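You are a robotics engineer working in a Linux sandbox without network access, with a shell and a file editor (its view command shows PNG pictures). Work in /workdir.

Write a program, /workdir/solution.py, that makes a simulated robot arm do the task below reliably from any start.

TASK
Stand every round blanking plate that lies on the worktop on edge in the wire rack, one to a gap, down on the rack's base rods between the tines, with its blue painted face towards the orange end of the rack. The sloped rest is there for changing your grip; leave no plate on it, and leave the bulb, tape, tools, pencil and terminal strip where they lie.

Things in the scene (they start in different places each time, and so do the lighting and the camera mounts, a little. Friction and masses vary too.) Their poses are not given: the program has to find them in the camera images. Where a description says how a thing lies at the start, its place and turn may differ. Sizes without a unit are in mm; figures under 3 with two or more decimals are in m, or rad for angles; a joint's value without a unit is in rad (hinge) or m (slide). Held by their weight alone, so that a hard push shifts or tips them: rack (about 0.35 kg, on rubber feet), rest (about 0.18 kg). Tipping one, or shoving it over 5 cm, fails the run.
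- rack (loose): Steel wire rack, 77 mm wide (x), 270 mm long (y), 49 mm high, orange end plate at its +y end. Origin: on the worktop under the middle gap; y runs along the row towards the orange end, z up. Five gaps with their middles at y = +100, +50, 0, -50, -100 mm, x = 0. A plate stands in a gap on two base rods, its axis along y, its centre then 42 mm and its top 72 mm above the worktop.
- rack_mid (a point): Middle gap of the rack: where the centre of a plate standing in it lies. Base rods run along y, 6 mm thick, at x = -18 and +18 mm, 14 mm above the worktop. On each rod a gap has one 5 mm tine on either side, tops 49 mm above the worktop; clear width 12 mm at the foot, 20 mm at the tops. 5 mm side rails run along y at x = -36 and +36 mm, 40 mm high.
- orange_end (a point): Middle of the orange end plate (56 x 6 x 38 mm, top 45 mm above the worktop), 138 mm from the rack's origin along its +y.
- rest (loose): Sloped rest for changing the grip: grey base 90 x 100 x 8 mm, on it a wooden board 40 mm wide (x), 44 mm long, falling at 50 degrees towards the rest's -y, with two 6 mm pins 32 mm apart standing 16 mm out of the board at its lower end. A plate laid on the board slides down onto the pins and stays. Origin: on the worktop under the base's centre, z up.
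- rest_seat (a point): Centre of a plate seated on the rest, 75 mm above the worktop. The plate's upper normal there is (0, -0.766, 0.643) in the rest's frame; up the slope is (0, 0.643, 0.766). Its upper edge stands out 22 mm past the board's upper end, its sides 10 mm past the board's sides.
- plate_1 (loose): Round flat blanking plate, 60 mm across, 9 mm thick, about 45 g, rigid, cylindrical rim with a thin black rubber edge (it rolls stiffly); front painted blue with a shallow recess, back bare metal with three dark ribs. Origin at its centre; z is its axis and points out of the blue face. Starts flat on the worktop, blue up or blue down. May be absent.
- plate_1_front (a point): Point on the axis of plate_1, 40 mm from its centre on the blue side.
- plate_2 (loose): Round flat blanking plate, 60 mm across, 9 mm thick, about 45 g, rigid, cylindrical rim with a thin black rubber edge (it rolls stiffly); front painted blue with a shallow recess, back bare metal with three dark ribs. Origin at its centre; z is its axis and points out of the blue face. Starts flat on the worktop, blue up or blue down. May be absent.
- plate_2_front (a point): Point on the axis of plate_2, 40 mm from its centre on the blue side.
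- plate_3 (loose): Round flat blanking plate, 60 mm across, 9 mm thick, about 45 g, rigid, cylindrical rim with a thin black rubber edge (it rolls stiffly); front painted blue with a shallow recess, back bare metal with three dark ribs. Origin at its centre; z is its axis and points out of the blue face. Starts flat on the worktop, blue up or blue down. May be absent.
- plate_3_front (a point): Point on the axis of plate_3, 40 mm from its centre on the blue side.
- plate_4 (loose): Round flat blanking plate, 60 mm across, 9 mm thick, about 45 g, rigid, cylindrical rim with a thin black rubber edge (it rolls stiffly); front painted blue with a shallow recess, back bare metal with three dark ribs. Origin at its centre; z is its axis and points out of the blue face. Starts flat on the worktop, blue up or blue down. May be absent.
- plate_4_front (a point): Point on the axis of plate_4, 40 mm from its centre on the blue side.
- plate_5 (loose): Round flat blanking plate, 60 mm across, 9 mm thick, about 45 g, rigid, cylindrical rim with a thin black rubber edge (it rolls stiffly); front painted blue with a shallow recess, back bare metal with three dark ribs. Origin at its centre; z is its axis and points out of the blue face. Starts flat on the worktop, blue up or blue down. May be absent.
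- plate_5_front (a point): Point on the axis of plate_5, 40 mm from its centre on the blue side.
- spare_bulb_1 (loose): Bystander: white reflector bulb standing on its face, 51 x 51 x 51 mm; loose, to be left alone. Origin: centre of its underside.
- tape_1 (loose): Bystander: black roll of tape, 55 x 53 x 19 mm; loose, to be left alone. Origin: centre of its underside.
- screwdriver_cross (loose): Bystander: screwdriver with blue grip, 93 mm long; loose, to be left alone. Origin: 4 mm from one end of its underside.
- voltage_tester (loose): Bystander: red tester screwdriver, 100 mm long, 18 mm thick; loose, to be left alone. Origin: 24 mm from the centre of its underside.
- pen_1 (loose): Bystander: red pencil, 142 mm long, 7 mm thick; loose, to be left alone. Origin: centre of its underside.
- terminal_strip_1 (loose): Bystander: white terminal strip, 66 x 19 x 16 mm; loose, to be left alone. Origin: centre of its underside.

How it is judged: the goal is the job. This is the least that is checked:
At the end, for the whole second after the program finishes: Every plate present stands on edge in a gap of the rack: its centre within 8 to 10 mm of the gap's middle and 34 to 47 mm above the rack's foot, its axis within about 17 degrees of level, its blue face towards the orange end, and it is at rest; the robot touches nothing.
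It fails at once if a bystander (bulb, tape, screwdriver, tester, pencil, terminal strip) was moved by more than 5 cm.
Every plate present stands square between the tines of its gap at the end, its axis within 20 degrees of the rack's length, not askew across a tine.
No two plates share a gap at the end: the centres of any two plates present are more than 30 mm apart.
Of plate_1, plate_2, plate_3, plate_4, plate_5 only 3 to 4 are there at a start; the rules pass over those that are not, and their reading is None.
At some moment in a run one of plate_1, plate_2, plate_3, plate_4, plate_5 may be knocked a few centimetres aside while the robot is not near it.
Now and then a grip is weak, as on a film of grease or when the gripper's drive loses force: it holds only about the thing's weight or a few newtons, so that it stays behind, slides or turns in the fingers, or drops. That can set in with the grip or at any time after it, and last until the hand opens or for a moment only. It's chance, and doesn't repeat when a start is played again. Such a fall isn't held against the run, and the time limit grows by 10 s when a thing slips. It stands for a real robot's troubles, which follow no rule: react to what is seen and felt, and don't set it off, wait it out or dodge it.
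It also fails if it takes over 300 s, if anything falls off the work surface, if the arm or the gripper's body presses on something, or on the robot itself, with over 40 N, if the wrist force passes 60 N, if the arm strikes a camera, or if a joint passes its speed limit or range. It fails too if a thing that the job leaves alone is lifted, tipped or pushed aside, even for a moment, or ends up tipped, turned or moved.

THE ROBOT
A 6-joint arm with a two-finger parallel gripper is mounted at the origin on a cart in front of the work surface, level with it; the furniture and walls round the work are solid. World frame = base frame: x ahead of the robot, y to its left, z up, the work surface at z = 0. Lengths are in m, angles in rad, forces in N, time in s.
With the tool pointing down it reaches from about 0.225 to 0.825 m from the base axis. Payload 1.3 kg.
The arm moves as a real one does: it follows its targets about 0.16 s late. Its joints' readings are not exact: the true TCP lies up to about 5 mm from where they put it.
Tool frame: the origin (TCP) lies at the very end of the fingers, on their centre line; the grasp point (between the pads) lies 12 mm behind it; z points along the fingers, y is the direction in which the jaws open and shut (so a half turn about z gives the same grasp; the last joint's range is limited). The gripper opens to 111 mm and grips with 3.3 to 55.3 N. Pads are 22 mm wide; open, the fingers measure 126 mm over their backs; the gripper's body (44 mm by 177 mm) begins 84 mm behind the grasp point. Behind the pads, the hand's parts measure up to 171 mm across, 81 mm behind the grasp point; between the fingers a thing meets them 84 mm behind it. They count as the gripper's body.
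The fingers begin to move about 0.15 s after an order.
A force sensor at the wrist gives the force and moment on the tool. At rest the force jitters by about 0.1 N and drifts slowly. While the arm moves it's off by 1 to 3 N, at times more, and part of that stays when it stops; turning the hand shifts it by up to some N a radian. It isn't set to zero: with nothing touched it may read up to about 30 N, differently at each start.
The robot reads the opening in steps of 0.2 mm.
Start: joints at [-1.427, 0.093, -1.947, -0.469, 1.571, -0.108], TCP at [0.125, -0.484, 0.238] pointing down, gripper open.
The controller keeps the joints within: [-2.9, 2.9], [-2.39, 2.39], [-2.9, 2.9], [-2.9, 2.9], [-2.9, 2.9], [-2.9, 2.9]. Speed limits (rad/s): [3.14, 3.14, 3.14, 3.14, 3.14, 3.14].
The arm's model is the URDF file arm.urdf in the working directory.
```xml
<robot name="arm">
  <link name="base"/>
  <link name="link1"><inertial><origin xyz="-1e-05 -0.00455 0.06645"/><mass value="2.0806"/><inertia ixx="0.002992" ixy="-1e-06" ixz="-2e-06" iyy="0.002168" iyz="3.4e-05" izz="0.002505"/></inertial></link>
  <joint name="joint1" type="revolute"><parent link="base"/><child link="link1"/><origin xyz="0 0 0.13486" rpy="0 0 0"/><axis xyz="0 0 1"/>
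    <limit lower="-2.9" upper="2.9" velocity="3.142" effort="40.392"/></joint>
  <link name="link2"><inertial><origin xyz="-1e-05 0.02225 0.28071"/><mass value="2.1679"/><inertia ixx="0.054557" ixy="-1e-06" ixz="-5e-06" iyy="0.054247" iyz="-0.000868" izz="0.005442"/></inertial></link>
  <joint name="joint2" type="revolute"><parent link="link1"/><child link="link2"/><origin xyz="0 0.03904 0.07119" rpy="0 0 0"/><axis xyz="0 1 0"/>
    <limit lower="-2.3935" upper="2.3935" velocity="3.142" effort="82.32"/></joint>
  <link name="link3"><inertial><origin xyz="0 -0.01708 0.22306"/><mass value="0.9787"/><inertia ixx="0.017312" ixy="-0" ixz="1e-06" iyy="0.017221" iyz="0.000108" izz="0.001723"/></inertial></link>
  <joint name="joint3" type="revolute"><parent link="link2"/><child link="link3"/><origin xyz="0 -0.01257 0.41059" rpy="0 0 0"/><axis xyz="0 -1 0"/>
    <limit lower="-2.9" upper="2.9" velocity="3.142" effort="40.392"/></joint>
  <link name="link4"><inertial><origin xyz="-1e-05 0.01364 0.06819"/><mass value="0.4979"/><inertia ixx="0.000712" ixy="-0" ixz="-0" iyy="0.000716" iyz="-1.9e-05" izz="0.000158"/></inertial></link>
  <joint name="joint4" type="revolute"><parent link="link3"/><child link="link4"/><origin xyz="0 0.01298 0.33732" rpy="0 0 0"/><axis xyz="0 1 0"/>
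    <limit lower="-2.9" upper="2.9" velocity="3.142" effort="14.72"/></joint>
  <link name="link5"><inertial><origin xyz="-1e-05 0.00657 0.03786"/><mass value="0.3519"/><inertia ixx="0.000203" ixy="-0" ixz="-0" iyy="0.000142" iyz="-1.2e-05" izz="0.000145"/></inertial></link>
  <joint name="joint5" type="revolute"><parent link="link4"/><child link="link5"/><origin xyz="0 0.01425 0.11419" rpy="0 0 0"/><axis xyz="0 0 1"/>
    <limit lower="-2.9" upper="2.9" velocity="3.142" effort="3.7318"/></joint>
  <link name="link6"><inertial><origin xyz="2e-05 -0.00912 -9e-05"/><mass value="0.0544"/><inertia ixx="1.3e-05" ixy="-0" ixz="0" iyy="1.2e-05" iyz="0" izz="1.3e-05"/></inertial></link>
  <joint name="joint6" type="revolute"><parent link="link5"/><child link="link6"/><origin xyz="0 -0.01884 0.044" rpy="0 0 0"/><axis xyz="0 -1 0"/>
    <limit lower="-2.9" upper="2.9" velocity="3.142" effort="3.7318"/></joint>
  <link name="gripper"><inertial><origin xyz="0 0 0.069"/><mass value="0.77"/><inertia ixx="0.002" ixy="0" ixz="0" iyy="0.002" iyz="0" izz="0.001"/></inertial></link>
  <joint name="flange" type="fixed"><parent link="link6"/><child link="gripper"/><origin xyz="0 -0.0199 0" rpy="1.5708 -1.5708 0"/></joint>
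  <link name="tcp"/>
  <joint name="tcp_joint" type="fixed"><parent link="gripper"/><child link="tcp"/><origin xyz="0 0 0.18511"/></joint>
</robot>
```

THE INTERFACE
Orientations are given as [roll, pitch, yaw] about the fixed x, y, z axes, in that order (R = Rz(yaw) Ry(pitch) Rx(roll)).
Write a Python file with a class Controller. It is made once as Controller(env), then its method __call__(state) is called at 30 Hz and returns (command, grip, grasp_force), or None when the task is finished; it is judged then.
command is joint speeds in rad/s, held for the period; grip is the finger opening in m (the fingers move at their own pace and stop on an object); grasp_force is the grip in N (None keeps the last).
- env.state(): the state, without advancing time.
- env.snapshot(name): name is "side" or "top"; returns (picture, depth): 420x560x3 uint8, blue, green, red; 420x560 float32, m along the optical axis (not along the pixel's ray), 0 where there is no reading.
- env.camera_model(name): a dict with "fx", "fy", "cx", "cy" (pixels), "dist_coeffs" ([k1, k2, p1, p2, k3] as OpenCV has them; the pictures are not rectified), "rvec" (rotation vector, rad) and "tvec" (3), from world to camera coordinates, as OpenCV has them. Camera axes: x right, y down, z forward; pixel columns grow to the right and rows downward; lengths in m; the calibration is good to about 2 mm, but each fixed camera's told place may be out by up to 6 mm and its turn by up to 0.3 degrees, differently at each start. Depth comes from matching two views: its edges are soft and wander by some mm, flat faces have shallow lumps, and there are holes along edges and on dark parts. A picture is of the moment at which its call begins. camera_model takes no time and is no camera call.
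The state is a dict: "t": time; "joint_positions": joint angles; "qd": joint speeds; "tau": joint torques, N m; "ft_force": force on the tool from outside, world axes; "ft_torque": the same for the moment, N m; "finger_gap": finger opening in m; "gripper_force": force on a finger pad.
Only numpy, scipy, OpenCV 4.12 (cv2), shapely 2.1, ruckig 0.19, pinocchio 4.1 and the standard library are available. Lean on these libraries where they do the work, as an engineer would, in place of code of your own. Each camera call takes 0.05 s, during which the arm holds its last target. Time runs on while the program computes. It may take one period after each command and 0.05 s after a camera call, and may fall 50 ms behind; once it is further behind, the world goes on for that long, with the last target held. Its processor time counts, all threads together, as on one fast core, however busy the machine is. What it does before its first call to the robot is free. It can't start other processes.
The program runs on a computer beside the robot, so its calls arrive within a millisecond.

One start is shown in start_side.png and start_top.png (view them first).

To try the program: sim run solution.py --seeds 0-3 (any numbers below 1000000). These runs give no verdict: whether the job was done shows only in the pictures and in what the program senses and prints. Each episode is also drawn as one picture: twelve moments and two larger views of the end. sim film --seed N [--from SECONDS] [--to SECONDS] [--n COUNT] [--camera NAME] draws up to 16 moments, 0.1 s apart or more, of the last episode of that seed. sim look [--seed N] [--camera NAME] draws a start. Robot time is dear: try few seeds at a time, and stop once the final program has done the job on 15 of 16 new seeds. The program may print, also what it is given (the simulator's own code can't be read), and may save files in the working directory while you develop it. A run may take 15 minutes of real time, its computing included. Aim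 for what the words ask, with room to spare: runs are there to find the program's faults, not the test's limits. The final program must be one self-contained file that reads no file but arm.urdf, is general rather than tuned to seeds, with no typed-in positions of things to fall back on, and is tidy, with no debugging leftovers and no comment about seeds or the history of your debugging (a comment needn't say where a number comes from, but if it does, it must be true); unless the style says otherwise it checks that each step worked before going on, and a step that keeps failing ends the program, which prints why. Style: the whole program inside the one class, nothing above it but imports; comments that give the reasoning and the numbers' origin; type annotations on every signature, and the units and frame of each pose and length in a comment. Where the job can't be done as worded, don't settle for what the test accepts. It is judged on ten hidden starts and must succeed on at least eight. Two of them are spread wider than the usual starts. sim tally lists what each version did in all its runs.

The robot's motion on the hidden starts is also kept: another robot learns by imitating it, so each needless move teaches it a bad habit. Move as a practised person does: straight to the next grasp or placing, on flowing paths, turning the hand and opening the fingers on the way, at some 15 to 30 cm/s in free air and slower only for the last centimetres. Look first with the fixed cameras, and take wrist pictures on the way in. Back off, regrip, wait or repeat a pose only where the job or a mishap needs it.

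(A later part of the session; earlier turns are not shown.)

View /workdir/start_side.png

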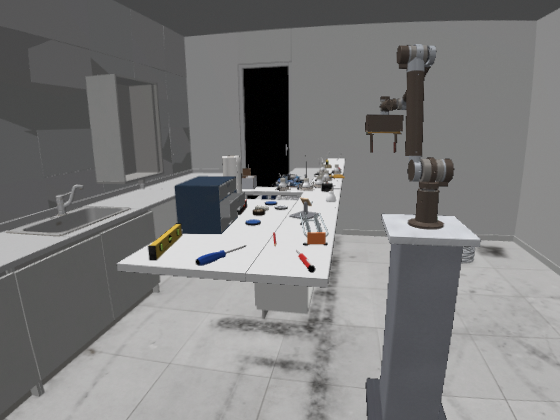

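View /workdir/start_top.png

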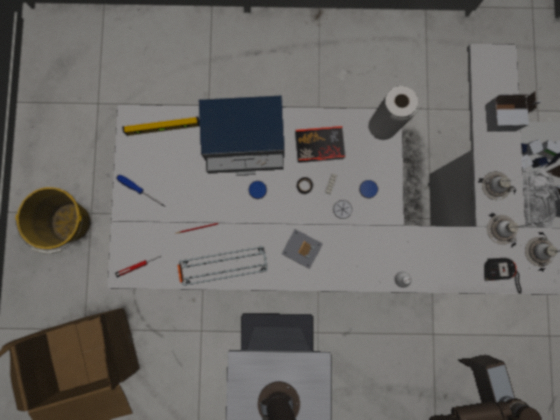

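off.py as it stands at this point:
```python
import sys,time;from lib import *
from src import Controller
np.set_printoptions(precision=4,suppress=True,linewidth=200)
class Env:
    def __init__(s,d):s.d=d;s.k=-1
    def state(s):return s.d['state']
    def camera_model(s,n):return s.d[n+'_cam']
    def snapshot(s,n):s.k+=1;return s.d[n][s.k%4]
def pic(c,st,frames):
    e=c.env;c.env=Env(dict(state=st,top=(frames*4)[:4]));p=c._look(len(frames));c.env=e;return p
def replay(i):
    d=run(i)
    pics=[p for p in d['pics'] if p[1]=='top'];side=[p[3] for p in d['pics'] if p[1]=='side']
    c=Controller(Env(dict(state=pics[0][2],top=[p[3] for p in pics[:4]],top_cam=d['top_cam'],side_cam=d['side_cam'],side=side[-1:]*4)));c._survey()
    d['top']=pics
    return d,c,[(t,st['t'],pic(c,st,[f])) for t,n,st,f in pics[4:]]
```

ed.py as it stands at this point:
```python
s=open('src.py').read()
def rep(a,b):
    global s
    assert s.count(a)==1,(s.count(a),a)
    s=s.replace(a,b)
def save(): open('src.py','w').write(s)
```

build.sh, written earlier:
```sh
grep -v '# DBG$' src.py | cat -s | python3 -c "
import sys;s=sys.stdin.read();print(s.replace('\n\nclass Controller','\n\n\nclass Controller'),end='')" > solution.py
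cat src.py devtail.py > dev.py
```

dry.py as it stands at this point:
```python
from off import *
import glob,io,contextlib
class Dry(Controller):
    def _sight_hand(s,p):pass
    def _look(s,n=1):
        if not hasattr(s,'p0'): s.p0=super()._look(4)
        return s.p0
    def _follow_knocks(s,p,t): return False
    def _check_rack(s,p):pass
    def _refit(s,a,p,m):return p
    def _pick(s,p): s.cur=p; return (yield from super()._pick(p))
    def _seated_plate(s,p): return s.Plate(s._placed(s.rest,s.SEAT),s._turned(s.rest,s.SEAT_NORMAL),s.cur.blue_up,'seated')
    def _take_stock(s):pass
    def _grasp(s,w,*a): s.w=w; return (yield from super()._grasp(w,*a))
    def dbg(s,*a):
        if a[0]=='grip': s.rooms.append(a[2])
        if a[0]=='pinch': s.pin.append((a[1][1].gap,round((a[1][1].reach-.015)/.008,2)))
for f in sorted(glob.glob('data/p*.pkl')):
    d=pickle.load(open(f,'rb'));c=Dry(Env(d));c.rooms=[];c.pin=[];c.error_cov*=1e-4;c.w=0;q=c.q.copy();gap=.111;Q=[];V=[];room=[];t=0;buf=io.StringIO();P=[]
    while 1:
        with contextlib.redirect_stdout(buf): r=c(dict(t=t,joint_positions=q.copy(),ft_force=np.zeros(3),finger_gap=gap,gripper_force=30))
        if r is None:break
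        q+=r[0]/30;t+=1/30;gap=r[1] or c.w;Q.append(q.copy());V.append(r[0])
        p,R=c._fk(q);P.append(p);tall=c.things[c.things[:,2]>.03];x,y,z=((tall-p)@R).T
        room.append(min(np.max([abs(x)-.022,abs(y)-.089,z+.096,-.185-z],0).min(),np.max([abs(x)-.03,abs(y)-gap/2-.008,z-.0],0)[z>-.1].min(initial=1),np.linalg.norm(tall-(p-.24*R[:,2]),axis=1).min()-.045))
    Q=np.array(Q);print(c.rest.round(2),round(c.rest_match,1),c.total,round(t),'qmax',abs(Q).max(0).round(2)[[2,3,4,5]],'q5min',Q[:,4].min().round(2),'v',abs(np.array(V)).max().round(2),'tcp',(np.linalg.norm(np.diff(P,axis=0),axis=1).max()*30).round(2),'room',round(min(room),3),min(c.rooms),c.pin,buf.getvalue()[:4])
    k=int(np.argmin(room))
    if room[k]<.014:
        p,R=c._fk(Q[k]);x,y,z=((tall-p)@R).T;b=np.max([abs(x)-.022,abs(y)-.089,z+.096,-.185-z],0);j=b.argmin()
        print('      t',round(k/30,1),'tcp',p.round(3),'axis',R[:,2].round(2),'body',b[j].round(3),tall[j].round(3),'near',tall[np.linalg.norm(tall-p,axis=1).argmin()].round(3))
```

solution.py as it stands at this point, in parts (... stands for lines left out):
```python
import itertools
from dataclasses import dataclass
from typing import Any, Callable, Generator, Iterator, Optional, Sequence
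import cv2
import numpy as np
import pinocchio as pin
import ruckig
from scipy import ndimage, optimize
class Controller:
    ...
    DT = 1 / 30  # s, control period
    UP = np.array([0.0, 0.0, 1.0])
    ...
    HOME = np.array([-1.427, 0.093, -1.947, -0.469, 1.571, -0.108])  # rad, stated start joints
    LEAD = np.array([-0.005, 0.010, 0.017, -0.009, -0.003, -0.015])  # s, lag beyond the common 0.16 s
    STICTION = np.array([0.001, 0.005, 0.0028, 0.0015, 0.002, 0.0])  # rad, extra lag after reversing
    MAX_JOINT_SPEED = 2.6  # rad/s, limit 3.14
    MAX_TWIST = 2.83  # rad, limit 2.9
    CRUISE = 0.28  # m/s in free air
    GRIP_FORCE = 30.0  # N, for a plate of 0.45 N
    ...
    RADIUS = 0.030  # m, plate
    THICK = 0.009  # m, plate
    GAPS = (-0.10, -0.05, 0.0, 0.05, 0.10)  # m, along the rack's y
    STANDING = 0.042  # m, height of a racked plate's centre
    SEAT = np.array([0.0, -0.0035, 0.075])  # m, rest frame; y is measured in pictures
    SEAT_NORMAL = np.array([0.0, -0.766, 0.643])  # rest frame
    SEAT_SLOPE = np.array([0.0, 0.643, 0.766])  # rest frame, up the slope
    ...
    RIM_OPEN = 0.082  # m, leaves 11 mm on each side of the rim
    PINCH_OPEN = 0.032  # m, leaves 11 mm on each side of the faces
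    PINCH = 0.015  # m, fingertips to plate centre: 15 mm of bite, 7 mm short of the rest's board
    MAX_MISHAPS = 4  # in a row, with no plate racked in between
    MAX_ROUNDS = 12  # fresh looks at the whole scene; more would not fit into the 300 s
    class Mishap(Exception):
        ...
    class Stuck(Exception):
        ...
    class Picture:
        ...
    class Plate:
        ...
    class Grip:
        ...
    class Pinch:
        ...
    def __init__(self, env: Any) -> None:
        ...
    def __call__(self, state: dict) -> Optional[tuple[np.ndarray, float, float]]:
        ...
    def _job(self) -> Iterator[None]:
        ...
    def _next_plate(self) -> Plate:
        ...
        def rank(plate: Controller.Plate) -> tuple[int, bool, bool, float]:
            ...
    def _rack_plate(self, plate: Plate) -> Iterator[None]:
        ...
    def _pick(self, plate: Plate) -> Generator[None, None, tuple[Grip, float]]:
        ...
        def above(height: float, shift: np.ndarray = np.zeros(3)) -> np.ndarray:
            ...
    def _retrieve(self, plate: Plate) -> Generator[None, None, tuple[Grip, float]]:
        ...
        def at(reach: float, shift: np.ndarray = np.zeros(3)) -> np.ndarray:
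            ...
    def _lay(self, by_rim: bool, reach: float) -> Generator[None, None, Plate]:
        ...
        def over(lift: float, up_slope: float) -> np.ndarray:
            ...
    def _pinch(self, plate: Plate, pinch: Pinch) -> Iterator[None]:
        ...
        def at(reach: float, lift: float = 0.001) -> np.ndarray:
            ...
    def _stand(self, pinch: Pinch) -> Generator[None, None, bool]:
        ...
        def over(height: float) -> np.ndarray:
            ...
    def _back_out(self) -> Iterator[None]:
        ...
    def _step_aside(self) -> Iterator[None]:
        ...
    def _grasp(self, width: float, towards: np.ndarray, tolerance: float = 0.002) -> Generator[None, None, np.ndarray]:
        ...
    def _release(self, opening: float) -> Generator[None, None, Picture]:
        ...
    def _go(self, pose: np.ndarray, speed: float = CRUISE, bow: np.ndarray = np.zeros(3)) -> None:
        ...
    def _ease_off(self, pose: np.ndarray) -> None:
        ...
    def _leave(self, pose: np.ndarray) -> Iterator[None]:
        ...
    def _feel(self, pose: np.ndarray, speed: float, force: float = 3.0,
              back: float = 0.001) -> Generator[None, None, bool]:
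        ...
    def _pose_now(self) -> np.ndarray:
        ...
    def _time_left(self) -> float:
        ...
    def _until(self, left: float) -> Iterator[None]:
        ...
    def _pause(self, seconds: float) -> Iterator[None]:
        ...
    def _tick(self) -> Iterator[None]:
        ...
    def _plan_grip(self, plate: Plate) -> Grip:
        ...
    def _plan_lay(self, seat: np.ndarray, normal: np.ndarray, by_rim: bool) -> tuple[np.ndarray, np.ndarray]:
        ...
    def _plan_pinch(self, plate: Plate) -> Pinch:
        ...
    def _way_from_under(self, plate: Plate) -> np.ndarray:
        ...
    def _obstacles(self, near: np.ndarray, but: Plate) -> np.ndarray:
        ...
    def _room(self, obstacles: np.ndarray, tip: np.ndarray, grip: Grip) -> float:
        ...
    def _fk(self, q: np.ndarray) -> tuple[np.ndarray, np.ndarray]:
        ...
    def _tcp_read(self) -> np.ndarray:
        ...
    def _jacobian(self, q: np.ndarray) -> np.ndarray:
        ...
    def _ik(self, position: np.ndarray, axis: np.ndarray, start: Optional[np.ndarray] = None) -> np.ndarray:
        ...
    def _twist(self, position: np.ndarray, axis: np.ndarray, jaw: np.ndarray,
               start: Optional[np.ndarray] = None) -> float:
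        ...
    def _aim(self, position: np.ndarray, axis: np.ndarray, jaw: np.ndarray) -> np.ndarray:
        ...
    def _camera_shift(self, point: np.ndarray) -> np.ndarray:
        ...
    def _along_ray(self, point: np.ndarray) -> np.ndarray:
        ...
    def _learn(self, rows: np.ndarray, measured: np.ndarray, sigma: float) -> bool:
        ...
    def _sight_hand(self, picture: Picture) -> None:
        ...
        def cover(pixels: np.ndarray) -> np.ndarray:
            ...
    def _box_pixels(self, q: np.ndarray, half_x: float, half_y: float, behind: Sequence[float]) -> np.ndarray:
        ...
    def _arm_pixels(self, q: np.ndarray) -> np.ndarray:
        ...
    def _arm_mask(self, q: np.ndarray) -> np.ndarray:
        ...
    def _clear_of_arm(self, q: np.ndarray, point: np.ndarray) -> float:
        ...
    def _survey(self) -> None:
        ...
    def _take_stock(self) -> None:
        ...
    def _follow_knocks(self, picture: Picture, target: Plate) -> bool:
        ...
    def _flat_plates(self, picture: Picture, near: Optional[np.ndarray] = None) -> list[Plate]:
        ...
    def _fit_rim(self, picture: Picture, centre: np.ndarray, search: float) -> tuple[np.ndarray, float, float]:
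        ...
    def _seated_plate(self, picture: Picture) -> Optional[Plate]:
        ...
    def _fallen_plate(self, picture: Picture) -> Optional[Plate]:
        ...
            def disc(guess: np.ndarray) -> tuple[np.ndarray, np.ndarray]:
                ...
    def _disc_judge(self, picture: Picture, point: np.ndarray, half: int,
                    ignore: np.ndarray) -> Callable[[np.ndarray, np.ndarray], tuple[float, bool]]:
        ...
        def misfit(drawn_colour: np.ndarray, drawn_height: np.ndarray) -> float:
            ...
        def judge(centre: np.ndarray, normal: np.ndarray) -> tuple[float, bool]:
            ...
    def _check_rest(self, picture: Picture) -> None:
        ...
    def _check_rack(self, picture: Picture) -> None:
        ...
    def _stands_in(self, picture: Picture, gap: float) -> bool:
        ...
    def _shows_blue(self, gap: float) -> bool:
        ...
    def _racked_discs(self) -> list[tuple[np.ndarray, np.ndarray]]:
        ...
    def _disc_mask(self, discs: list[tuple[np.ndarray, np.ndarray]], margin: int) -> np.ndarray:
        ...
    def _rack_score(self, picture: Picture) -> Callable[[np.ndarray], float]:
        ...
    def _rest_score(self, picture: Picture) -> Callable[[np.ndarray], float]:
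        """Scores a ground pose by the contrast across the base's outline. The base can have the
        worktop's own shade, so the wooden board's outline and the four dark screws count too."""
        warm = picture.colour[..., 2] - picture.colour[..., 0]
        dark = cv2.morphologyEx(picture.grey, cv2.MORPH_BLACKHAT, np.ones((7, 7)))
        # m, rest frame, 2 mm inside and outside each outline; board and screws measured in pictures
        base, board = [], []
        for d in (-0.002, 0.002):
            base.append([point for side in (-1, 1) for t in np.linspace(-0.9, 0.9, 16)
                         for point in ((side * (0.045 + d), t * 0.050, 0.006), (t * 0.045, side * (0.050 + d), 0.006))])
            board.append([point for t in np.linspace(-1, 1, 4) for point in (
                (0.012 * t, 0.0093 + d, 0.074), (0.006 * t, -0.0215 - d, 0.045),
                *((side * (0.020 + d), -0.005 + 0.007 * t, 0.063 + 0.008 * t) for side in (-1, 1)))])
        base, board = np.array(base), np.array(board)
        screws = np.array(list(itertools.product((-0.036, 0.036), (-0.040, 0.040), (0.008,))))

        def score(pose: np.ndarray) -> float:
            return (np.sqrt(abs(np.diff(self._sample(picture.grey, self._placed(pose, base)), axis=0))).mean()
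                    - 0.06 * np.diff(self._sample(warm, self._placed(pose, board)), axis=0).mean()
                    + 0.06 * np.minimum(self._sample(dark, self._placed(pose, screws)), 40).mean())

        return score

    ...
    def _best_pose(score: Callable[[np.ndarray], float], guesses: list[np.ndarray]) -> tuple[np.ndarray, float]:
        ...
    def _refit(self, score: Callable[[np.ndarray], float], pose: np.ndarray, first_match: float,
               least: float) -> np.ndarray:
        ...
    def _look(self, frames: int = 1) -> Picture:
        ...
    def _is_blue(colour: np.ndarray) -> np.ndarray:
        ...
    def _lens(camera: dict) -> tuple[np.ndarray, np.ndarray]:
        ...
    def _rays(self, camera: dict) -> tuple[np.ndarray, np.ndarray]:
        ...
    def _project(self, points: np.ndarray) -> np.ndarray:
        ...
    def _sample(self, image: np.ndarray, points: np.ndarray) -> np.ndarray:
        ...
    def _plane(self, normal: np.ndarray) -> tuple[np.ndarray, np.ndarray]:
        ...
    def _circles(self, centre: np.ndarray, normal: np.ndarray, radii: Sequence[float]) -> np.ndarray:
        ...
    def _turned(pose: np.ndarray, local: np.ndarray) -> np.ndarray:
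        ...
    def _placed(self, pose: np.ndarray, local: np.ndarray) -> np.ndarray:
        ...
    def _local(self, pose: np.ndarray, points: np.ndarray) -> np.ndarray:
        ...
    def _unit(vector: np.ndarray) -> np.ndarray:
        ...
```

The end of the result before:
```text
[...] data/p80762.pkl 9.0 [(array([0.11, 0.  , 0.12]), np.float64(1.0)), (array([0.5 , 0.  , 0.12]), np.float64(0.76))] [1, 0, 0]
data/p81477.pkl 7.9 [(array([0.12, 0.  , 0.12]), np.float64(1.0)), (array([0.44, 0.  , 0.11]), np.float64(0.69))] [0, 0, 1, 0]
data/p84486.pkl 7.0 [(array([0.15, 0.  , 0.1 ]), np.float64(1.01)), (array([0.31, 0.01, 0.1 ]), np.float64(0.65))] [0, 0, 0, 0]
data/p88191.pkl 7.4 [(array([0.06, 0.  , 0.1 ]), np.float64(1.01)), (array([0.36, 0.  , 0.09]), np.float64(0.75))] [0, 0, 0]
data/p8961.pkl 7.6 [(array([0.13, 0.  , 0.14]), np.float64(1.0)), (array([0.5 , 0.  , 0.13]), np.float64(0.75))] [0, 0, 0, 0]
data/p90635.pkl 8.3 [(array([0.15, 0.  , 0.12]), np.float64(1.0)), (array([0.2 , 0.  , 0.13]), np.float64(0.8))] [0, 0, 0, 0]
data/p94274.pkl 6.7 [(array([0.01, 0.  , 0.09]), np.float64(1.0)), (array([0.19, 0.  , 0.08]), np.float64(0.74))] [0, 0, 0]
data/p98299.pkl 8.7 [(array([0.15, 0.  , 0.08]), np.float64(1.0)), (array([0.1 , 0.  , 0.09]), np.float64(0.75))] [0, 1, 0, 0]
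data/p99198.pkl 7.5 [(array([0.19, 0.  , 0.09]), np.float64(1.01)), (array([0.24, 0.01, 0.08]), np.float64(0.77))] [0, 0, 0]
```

```bash
cd /workdir && cat > t3.py <<'E'
from off import *
import glob,pickle,cv2,time
for f in sorted(glob.glob('data/p*.pkl')):
    d=pickle.load(open(f,'rb'));c=Controller(Env(d));c._survey();p=c._look(4)
    b=np.array([[point for side in (-1, 1) for t in np.linspace(-0.9, 0.9, 16)
                         for point in ((side * (0.045 + d), t * 0.050, 0.006), (t * 0.045, side * (0.050 + d), 0.006))] for d in(-.002,.002)])
    print(f,np.array([c._sample(p.colour[...,k],c._placed(c.rest,b)).mean(1) for k in range(3)]).T.round().tolist())
E
python3 t3.py
```

```text
data/p0.pkl [[118.0, 118.0, 118.0], [152.0, 156.0, 158.0]]
data/p1.pkl [[140.0, 135.0, 138.0], [158.0, 157.0, 160.0]]
data/p11105.pkl [[127.0, 125.0, 128.0], [142.0, 143.0, 146.0]]
data/p13163.pkl [[123.0, 118.0, 121.0], [142.0, 142.0, 146.0]]
data/p2.pkl [[110.0, 114.0, 114.0], [140.0, 149.0, 149.0]]
data/p22396.pkl [[128.0, 124.0, 125.0], [154.0, 153.0, 155.0]]
data/p23973.pkl [[143.0, 140.0, 141.0], [149.0, 149.0, 153.0]]
data/p3.pkl [[111.0, 113.0, 115.0], [141.0, 144.0, 148.0]]
data/p32978.pkl [[118.0, 119.0, 119.0], [150.0, 153.0, 154.0]]
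data/p4.pkl [[123.0, 117.0, 115.0], [131.0, 130.0, 131.0]]
data/p4199.pkl [[92.0, 96.0, 95.0], [118.0, 125.0, 127.0]]
data/p42295.pkl [[146.0, 142.0, 142.0], [147.0, 147.0, 151.0]]
data/p45602.pkl [[119.0, 116.0, 118.0], [131.0, 132.0, 137.0]]
data/p5.pkl [[121.0, 118.0, 120.0], [133.0, 134.0, 136.0]]
data/p55106.pkl [[107.0, 105.0, 104.0], [131.0, 133.0, 132.0]]
data/p55979.pkl [[132.0, 131.0, 132.0], [135.0, 136.0, 140.0]]
data/p5803.pkl [[105.0, 105.0, 107.0], [122.0, 122.0, 127.0]]
data/p5915.pkl [[138.0, 133.0, 132.0], [144.0, 143.0, 144.0]]
data/p6.pkl [[124.0, 124.0, 122.0], [137.0, 140.0, 142.0]]
data/p60116.pkl [[130.0, 130.0, 129.0], [159.0, 160.0, 161.0]]
data/p6340.pkl [[116.0, 116.0, 114.0], [148.0, 151.0, 152.0]]
data/p7.pkl [[125.0, 127.0, 128.0], [136.0, 137.0, 138.0]]
data/p72917.pkl [[142.0, 137.0, 140.0], [155.0, 154.0, 158.0]]
data/p80762.pkl [[117.0, 117.0, 115.0], [146.0, 146.0, 147.0]]
data/p81477.pkl [[124.0, 121.0, 122.0], [139.0, 139.0, 142.0]]
data/p84486.pkl [[126.0, 122.0, 127.0], [133.0, 132.0, 137.0]]
data/p88191.pkl [[130.0, 125.0, 124.0], [139.0, 139.0, 142.0]]
data/p8961.pkl [[126.0, 122.0, 125.0], [145.0, 143.0, 146.0]]
data/p90635.pkl [[111.0, 109.0, 107.0], [141.0, 141.0, 141.0]]
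data/p94274.pkl [[132.0, 132.0, 134.0], [144.0, 145.0, 147.0]]
data/p98299.pkl [[86.0, 88.0, 90.0], [117.0, 122.0, 125.0]]
data/p99198.pkl [[102.0, 99.0, 102.0], [122.0, 120.0, 125.0]]
```

```bash
cd /workdir && cat > t4.py <<'E'
from off import *
import glob,pickle,cv2,time,src
S=open('src.py').read()
old="np.sqrt(abs(np.diff(self._sample(picture.grey, self._placed(pose, base)), axis=0))).mean()"
D="np.diff(self._sample(picture.grey, self._placed(pose, base)), axis=0)"
V={'old':old,'cap':f"np.sqrt(np.minimum(abs({D}),20)).mean()",'pos':f"np.sqrt(np.maximum({D},0)).mean()",'signed':f"np.arcsinh({D}/3).mean()*1.5",'tanh':f"np.tanh({D}/15).mean()*5"}
for name,expr in V.items():
  ns={};exec(S.replace(old,expr),ns);rng=np.random.default_rng(0);res=[]
  for f in sorted(glob.glob('data/p*.pkl')):
    d=pickle.load(open(f,'rb'));c=ns['Controller'](Env(d));c._survey()
    if name=='old':globals().setdefault('T',{})[f]=c.rest.copy()
    true=c.rest.copy();q=c._look(4)
    m=c._disc_mask([(c._placed(c.rest,c.SEAT),c._turned(c.rest,c.SEAT_NORMAL))],1);m2=cv2.erode(np.uint8(m),np.ones((5,5)))>0
    m=cv2.erode(np.uint8(m),np.ones((2,2)))>0
    q.colour[m]=25;q.colour[m2]=c.white*1.05;q.grey=q.colour.mean(2);e=[]
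    for k in range(5):
        c.rest=true+(rng.uniform(-1,1,3)*[0.009,0.009,0.1] if k else 0);c._check_rest(q)
        e.append(np.linalg.norm((c.rest-true)[:2])*1000)
    res.append((np.linalg.norm((true-T[f])[:2])*1000,abs(true-T[f])[2],max(e),c._rest_score(q)(true)/c.rest_match,c.rest_match))
  res=np.array(res);print(name,'max',res.max(0),'min',res.min(0),'sorted',np.sort(res[:,2])[-4:])
E
python3 t4.py
```

```text
old max [ 0.      0.     20.0152  0.8516  9.9204] min [0.     0.     0.0467 0.606  5.7284] sorted [ 1.1775  1.4688  1.5978 20.0152]
cap max [0.795  0.0208 2.6793 0.8172 8.6033] min [0.     0.     0.0467 0.606  5.7284] sorted [1.3345 1.8793 2.0605 2.6793]
pos max [0.0259 0.0022 1.5978 0.8516 9.9204] min [0.     0.     0.0269 0.606  5.7011] sorted [1.0616 1.1775 1.4688 1.5978]
signed max [0.4821 0.0067 1.3529 0.8251 8.7845] min [0.0081 0.     0.0329 0.5856 5.3701] sorted [0.8409 0.98   1.2868 1.3529]
tanh max [0.4867 0.0093 1.6931 0.8274 9.0067] min [0.005  0.     0.0297 0.5669 5.1018] sorted [0.9629 1.0014 1.1361 1.6931]
```

```bash
cd /workdir && cat > e1.py <<'E'
from ed import *
rep("""            return (np.sqrt(abs(np.diff(self._sample(picture.grey, self._placed(pose, base)), axis=0))).mean()
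""","""            brighter_outside = np.diff(self._sample(picture.grey, self._placed(pose, base)), axis=0)
            return (np.sqrt(np.maximum(brighter_outside, 0)).mean()
""")
rep("""by the contrast across the base's outline. The base can have the
        worktop's own shade, so the wooden board's outline and the four dark screws count too.""","""by how much darker the base's outline is inside than outside. The base
        can have the worktop's own shade, so the wooden board's outline and the four dark screws count too.""")
save()
E
python3 e1.py && sh build.sh; sed -i 's/def _refit(s,a,p,m)/def _refit(s,a,p,m,l)/' dry.py dry2.py; python3 dry.py | cut -c1-220
cat > t5.py <<'E'
from off import *
for i in (10,11,12,13,14,15,16,21,22):
    d,c,P=replay(i);r0=c.rest.copy();out=[]
    for tag,t,p in P:
        if '_grasp' in tag or 'stock' in tag:
            cl=c._clear_of_arm(p.joints,c._placed(c.rest,np.zeros(3)))
            if cl>33 or 'stock' in tag:
                c._check_rest(p)
                if not out or t-out[-1][0]>.5:out.append((round(t),tag[:3],int(cl),((c._rest_score(p)(c.rest)/c.rest_match)).round(2).item(),((c.rest-r0)*[1000,1000,57]).round(1).tolist()));out[-1]=(t,)+out[-1][1:]
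    print(i,set(p[0] for p in P) if i==10 else '');[print('   ',o) for o in out]
E
python3 t5.py
```

```text
[0.48 0.13 0.39] 9.3 3 45 qmax [2.62 1.21 2.28 2.58] q5min 0.87 v 2.0 tcp 0.29 room 0.012 0.0129 [(0.0, 0.0), (-0.05, 0.0), (-0.1, 0.0)] done
      t 19.3 tcp [ 0.622 -0.006  0.014] axis [ 0.01 -0.   -1.  ] body 0.012 [0.71  0.054 0.099] near [0.719 0.015 0.036]
[0.53 0.1  0.14] 8.0 4 61 qmax [2.62 1.17 2.37 2.8 ] q5min 0.89 v 2.0 tcp 0.3 room -0.002 0.0136 [(0.05, 0.0), (0.0, 0.0), (-0.05, 0.15), (-0.1, 0.0)] done
      t 19.2 tcp [0.661 0.069 0.06 ] axis [ 0.01  0.   -1.  ] body 0.043 [0.725 0.135 0.13 ] near [0.693 0.083 0.068]
[0.57 0.07 0.56] 8.1 3 47 qmax [2.62 1.42 2.16 2.82] q5min 0.9 v 2.0 tcp 0.29 room 0.013 0.014 [(0.0, 0.0), (-0.05, 0.0), (-0.1, 0.0)] done
      t 7.0 tcp [0.57  0.066 0.077] axis [-0.41  0.65 -0.64] body 0.013 [0.701 0.047 0.103] near [0.689 0.091 0.071]
[ 0.54 -0.03  0.05] 8.0 3 47 qmax [2.62 1.19 2.31 2.48] q5min 0.87 v 2.0 tcp 0.29 room 0.019 0.014 [(0.0, 0.0), (-0.05, 0.0), (-0.1, 0.0)] done
[0.43 0.06 0.19] 9.1 4 63 qmax [2.62 1.38 2.29 2.83] q5min 0.88 v 2.0 tcp 0.29 room 0.015 0.014 [(0.05, 0.15), (0.0, 0.15), (-0.05, 0.15), (-0.1, 0.0)] done
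[0.56 0.08 0.43] 8.3 4 60 qmax [2.62 1.21 2.24 2.74] q5min 0.88 v 2.0 tcp 0.29 room 0.023 0.0125 [(0.05, 0.0), (0.0, 0.0), (-0.05, 0.0), (-0.1, 0.0)] done
[ 0.41 -0.11 -0.31] 7.2 4 59 qmax [2.62 1.21 2.33 2.82] q5min 0.9 v 2.0 tcp 0.29 room 0.038 0.014 [(0.05, 0.0), (0.0, 0.0), (-0.05, 0.0), (-0.1, 0.0)] done
[ 0.59 -0.05 -0.27] 8.4 3 45 qmax [2.62 1.38 2.42 2.72] q5min 0.92 v 2.0 tcp 0.29 room 0.012 0.012 [(0.0, 0.0), (-0.05, 0.0), (-0.1, 0.0)] done
      t 31.1 tcp [ 0.663 -0.055  0.105] axis [ 0.01 -0.   -1.  ] body 0.012 [0.747 0.008 0.19 ] near [0.716 0.003 0.089]
[ 0.57 -0.12 -0.59] 9.9 4 61 qmax [2.62 1.43 2.44 2.57] q5min 0.98 v 2.0 tcp 0.3 room 0.021 0.014 [(0.05, 0.0), (0.0, 0.0), (-0.05, 0.0), (-0.1, 0.0)] done
[0.55 0.08 0.32] 6.6 4 61 qmax [2.62 1.34 2.29 2.55] q5min 0.87 v 2.0 tcp 0.29 room 0.017 0.014 [(0.05, 0.0), (0.0, 0.0), (-0.05, 0.0), (-0.1, 0.0)] done
[0.56 0.13 0.72] 8.2 4 60 qmax [2.62 1.5  2.13 2.77] q5min 0.91 v 2.0 tcp 0.29 room 0.009 0.014 [(0.05, 0.0), (0.0, 0.0), (-0.05, 0.0), (-0.1, 0.0)] done
      t 51.7 tcp [0.576 0.111 0.098] axis [-0.5   0.57 -0.65] body 0.009 [0.729 0.093 0.195] near [0.68  0.116 0.078]
[ 0.48 -0.05 -0.26] 6.6 4 60 qmax [2.62 1.3  2.39 2.71] q5min 0.92 v 2.0 tcp 0.29 room 0.019 0.014 [(0.05, 0.0), (0.0, 0.0), (-0.05, 0.0), (-0.1, 0.0)] done
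[0.59 0.05 0.42] 7.6 3 47 qmax [2.62 1.23 2.22 2.81] q5min 0.88 v 2.0 tcp 0.29 room 0.019 0.014 [(0.05, 0.0), (0.1, 0.0), (-0.1, 0.0)] done
[ 0.52  0.01 -0.05] 7.6 4 61 qmax [2.62 1.32 2.37 2.83] q5min 0.9 v 2.0 tcp 0.29 room 0.059 0.014 [(0.05, 0.0), (0.0, 0.0), (-0.05, 0.0), (-0.1, 0.0)] done
[ 0.56 -0.11 -0.23] 8.0 4 59 qmax [2.62 1.42 2.37 2.79] q5min 0.89 v 2.0 tcp 0.29 room 0.018 0.012 [(0.05, 0.0), (0.0, 0.15), (0.1, 0.0), (-0.1, 0.0)] done
[ 0.48 -0.05 -0.7 ] 5.7 4 59 qmax [2.62 1.67 2.44 2.29] q5min 1.07 v 2.0 tcp 0.3 room 0.049 0.014 [(0.05, 0.0), (0.0, 0.0), (-0.05, 0.0), (-0.1, 0.0)] done
[ 0.43 -0.07 -0.05] 6.6 4 61 qmax [2.62 1.11 2.26 2.81] q5min 0.88 v 2.0 tcp 0.29 room 0.007 0.014 [(0.05, 0.0), (0.0, 0.3), (-0.05, 0.0), (-0.1, 0.0)] done
      t 16.8 tcp [ 0.641 -0.013  0.104] axis [ 0.01 -0.   -1.  ] body 0.015 [0.738 0.039 0.187] near [0.705 0.005 0.101]
[0.42 0.12 0.59] 7.0 3 46 qmax [2.69 2.3  2.17 2.81] q5min 0.87 v 2.45 tcp 0.3 room 0.029 0.014 [(0.0, 0.3), (-0.05, 0.3), (-0.1, 0.0)] done
[0.56 0.11 0.45] 8.2 3 47 qmax [2.62 1.15 2.25 2.71] q5min 0.87 v 2.0 tcp 0.29 room 0.021 0.014 [(0.0, 0.0), (-0.05, 0.0), (-0.1, 0.0)] done
[ 0.51  0.02 -0.09] 8.7 4 58 qmax [2.62 1.32 2.39 2.75] q5min 0.91 v 2.0 tcp 0.29 room 0.016 0.0135 [(0.05, 0.0), (0.0, 0.0), (-0.05, 0.0), (-0.1, 0.0)] done
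[ 0.54  0.13 -0.11] 8.3 3 47 qmax [2.62 1.18 2.44 2.59] q5min 0.96 v 2.0 tcp 0.29 room 0.008 0.014 [(0.0, 0.0), (-0.05, 0.0), (-0.1, 0.0)] done
      t 17.0 tcp [0.645 0.023 0.087] axis [-0.  0. -1.] body 0.037 [0.752 0.006 0.164] near [0.71  0.029 0.094]
[0.55 0.11 0.07] 6.5 3 46 qmax [2.62 1.39 2.4  2.77] q5min 0.91 v 2.0 tcp 0.29 room 0.052 0.014 [(0.0, 0.0), (-0.05, 0.0), (-0.1, 0.0)] done
[ 0.47 -0.06 -0.73] 7.5 3 44 qmax [2.62 1.71 2.44 2.75] q5min 1.07 v 2.0 tcp 0.29 room 0.036 0.014 [(0.0, 0.0), (-0.05, 0.0), (-0.1, 0.0)] done
[0.62 0.03 0.06] 9.0 3 44 qmax [2.62 1.39 2.37 2.7 ] q5min 0.88 v 2.0 tcp 0.29 room 0.024 0.014 [(0.0, 0.0), (-0.05, 0.0), (-0.1, 0.0)] done
[ 0.47 -0.08 -0.  ] 7.9 4 61 qmax [2.62 1.15 2.26 2.82] q5min 0.87 v 2.0 tcp 0.29 room 0.009 0.01 [(0.05, 0.0), (0.0, 0.4), (0.1, 0.0), (-0.1, 0.0)] done
      t 18.5 tcp [0.641 0.09  0.017] axis [ 0.01  0.   -1.  ] body 0.009 [0.695 0.175 0.105] near [0.692 0.091 0.036]
[ 0.49 -0.12 -0.34] 7.0 4 59 qmax [2.62 1.15 2.38 2.78] q5min 0.91 v 2.0 tcp 0.29 room 0.019 0.014 [(0.05, 0.0), (0.0, 0.0), (-0.05, 0.0), (-0.1, 0.0)] done
[ 0.59 -0.13 -0.84] 7.4 3 44 qmax [2.62 1.62 2.42 2.28] q5min 1.07 v 2.0 tcp 0.29 room -0.003 0.014 [(0.0, 0.0), (-0.05, 0.0), (-0.1, 0.0)] done
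      t 23.2 tcp [ 0.607 -0.108  0.112] axis [-0.48 -0.43 -0.77] body -0.003 [0.746 0.01  0.195] near [0.71  0.006 0.095]
[ 0.54 -0.05  0.53] 7.6 4 59 qmax [2.62 1.72 2.06 2.7 ] q5min 0.95 v 2.03 tcp 0.29 room 0.007 0.0121 [(0.05, 0.0), (0.0, 0.0), (-0.05, 0.0), (-0.1, 0.0)] done
      t 45.0 tcp [ 0.66  -0.056  0.104] axis [ 0.01 -0.   -1.  ] body 0.007 [ 0.742 -0.001  0.194] near [ 0.712 -0.011  0.096]
[ 0.41 -0.07 -0.45] 8.3 4 60 qmax [2.62 1.18 2.4  2.77] q5min 0.96 v 2.0 tcp 0.29 room 0.038 0.0121 [(0.1, 0.0), (0.0, 0.0), (-0.05, 0.0), (-0.1, 0.0)] done
[ 0.45 -0.1   0.18] 6.7 3 48 qmax [2.62 1.53 2.14 2.82] q5min 0.88 v 2.0 tcp 0.29 room 0.011 0.014 [(0.0, 0.0), (-0.05, 0.0), (-0.1, 0.0)] done
      t 5.3 tcp [0.642 0.066 0.06 ] axis [ 0.02  0.   -1.  ] body 0.036 [0.728 0.172 0.176] near [0.694 0.095 0.053]
[0.42 0.01 0.03] 8.7 4 62 qmax [2.62 1.31 2.3  2.78] q5min 0.89 v 2.0 tcp 0.29 room 0.027 0.014 [(0.1, 0.0), (0.0, 0.15), (-0.05, 0.15), (-0.1, 0.0)] done
[ 0.57  0.12 -0.1 ] 7.5 3 45 qmax [2.62 1.24 2.44 2.66] q5min 0.96 v 2.0 tcp 0.29 room 0.02 0.014 [(0.0, 0.0), (-0.05, 0.0), (-0.1, 0.0)] done
10 {'_look/_stand/_rack_plate', '_look/_release/_stand', '_look/_grasp/_pick', '_look/_pick/_rack_plate', '_look/_grasp/_retrieve', '_look/_lay/_rack_plate', '_look/_release/_lay', '_look/_grasp/_pinch', '_look/_take_stock/_job'}
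    (17.2417, '_lo', 60, 1.0, [-0.3, -0.1, -0.3])
    (36.4667, '_lo', 60, 1.04, [-0.7, -0.7, -1.0])
    (53.3417, '_lo', 54, 1.01, [-1.1, -1.1, -0.4])
    (58.4667, '_lo', 70, 1.03, [-1.0, -1.0, -0.5])
    (71.5667, '_lo', 49, 1.01, [-1.4, -0.7, -1.2])
11 
    (4.3333, '_lo', 91, 1.01, [-0.1, 0.1, 0.1])
    (17.3833, '_lo', 98, 1.0, [-0.1, -0.0, 0.1])
    (22.1083, '_lo', 59, 1.01, [-0.2, 0.1, 0.2])
    (34.1417, '_lo', 93, 1.0, [-0.1, -0.0, 0.1])
    (39.6917, '_lo', 38, 1.02, [-0.1, -0.0, 0.1])
    (51.8417, '_lo', 103, 1.01, [-0.4, -0.2, -0.1])
    (57.2333, '_lo', 96, 1.02, [-0.3, -0.2, -0.1])
    (73.6167, '_lo', 124, 1.02, [-0.9, -0.4, -0.4])
    (87.0167, '_lo', 83, 1.01, [-1.1, -0.5, -0.5])
12 
    (16.1917, '_lo', 58, 1.0, [0.0, 0.0, 0.0])
    (21.5167, '_lo', 33, 1.02, [0.0, 0.0, 0.0])
    (36.2167, '_lo', 58, 1.0, [0.0, -0.1, 0.2])
    (40.6833, '_lo', 42, 1.01, [-0.2, -0.1, 0.2])
    (52.85, '_lo', 52, 1.0, [-0.0, 0.0, -0.0])
    (58.325, '_lo', 54, 1.02, [-0.0, 0.0, -0.0])
    (74.9917, '_lo', 37, 1.01, [0.1, -0.0, 0.1])
    (90.775, '_lo', 71, 1.03, [0.0, -0.0, 0.1])
    (104.0417, '_lo', 42, 0.99, [-0.1, -0.1, 0.3])
13 
    (4.875, '_lo', 53, 1.02, [-0.1, 0.1, 0.1])
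    (5.925, '_lo', 53, 1.02, [-0.0, 0.1, 0.1])
    (16.9583, '_lo', 109, 1.01, [-0.1, -0.1, -0.0])
    (22.45, '_lo', 49, 1.02, [-0.1, -0.2, -0.2])
    (34.7667, '_lo', 103, 1.0, [-0.1, -0.0, 0.1])
    (39.9917, '_lo', 67, 1.02, [-0.1, -0.2, 0.1])
    (53.8083, '_lo', 102, 1.02, [-0.3, -0.7, -0.9])
    (91.275, '_lo', 86, 1.04, [-0.8, -0.6, -1.2])
    (103.875, '_lo', 83, 1.0, [-1.1, -0.9, -0.7])
14 
    (9.775, '_lo', 31, 0.64, [0.2, 3.2, -0.2])
    (41.4917, '_lo', 32, 0.91, [0.7, 3.4, 0.4])
    (76.225, '_lo', 84, 1.0, [1.0, 3.1, -0.0])
15 
    (9.3833, '_lo', 21, 1.01, [0.0, -0.3, -0.6])
    (27.2417, '_lo', 62, 1.01, [-0.0, 0.0, 0.0])
    (41.9833, '_lo', 24, 1.01, [-0.0, -0.1, -0.2])
    (87.3833, '_lo', 44, 1.0, [0.0, -0.2, -0.5])
16 
    (4.7417, '_lo', 83, 1.02, [0.3, 0.2, 0.6])
    (10.2917, '_lo', 48, 0.92, [0.1, 0.4, 0.5])
    (25.6, '_lo', 97, 1.01, [-0.2, 0.5, 0.4])
    (40.6833, '_lo', 53, 0.91, [-0.9, 0.2, 0.8])
    (76.1083, '_lo', 60, 1.04, [0.6, 0.7, 0.2])
    (88.6417, '_lo', 78, 1.02, [0.5, 0.6, 0.1])
21 
    (5.1417, '_lo', 105, 1.02, [0.1, 0.0, -0.1])
    (29.425, '_lo', 80, 1.0, [-0.0, -0.4, -0.3])
    (33.075, '_lo', 91, 0.99, [0.3, -0.1, 0.2])
    (36.2167, '_lo', 69, 1.0, [0.0, -0.1, 0.1])
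    (54.5, '_lo', 87, 0.98, [0.2, -0.1, -0.1])
    (58.1333, '_lo', 88, 1.0, [-0.0, -0.5, 0.1])
    (85.5167, '_lo', 82, 0.97, [0.1, -0.4, 0.1])
22 
    (4.7917, '_lo', 86, 1.02, [-0.3, -0.2, 0.4])
    (19.975, '_lo', 33, 1.02, [-0.1, -0.2, 0.4])
    (34.8583, '_lo', 42, 1.01, [-0.0, -0.0, -0.1])
    (49.3417, '_lo', 114, 1.05, [-0.1, -0.1, -0.1])
    (62.9417, '_lo', 56, 0.99, [-0.1, -0.2, 0.0])
```

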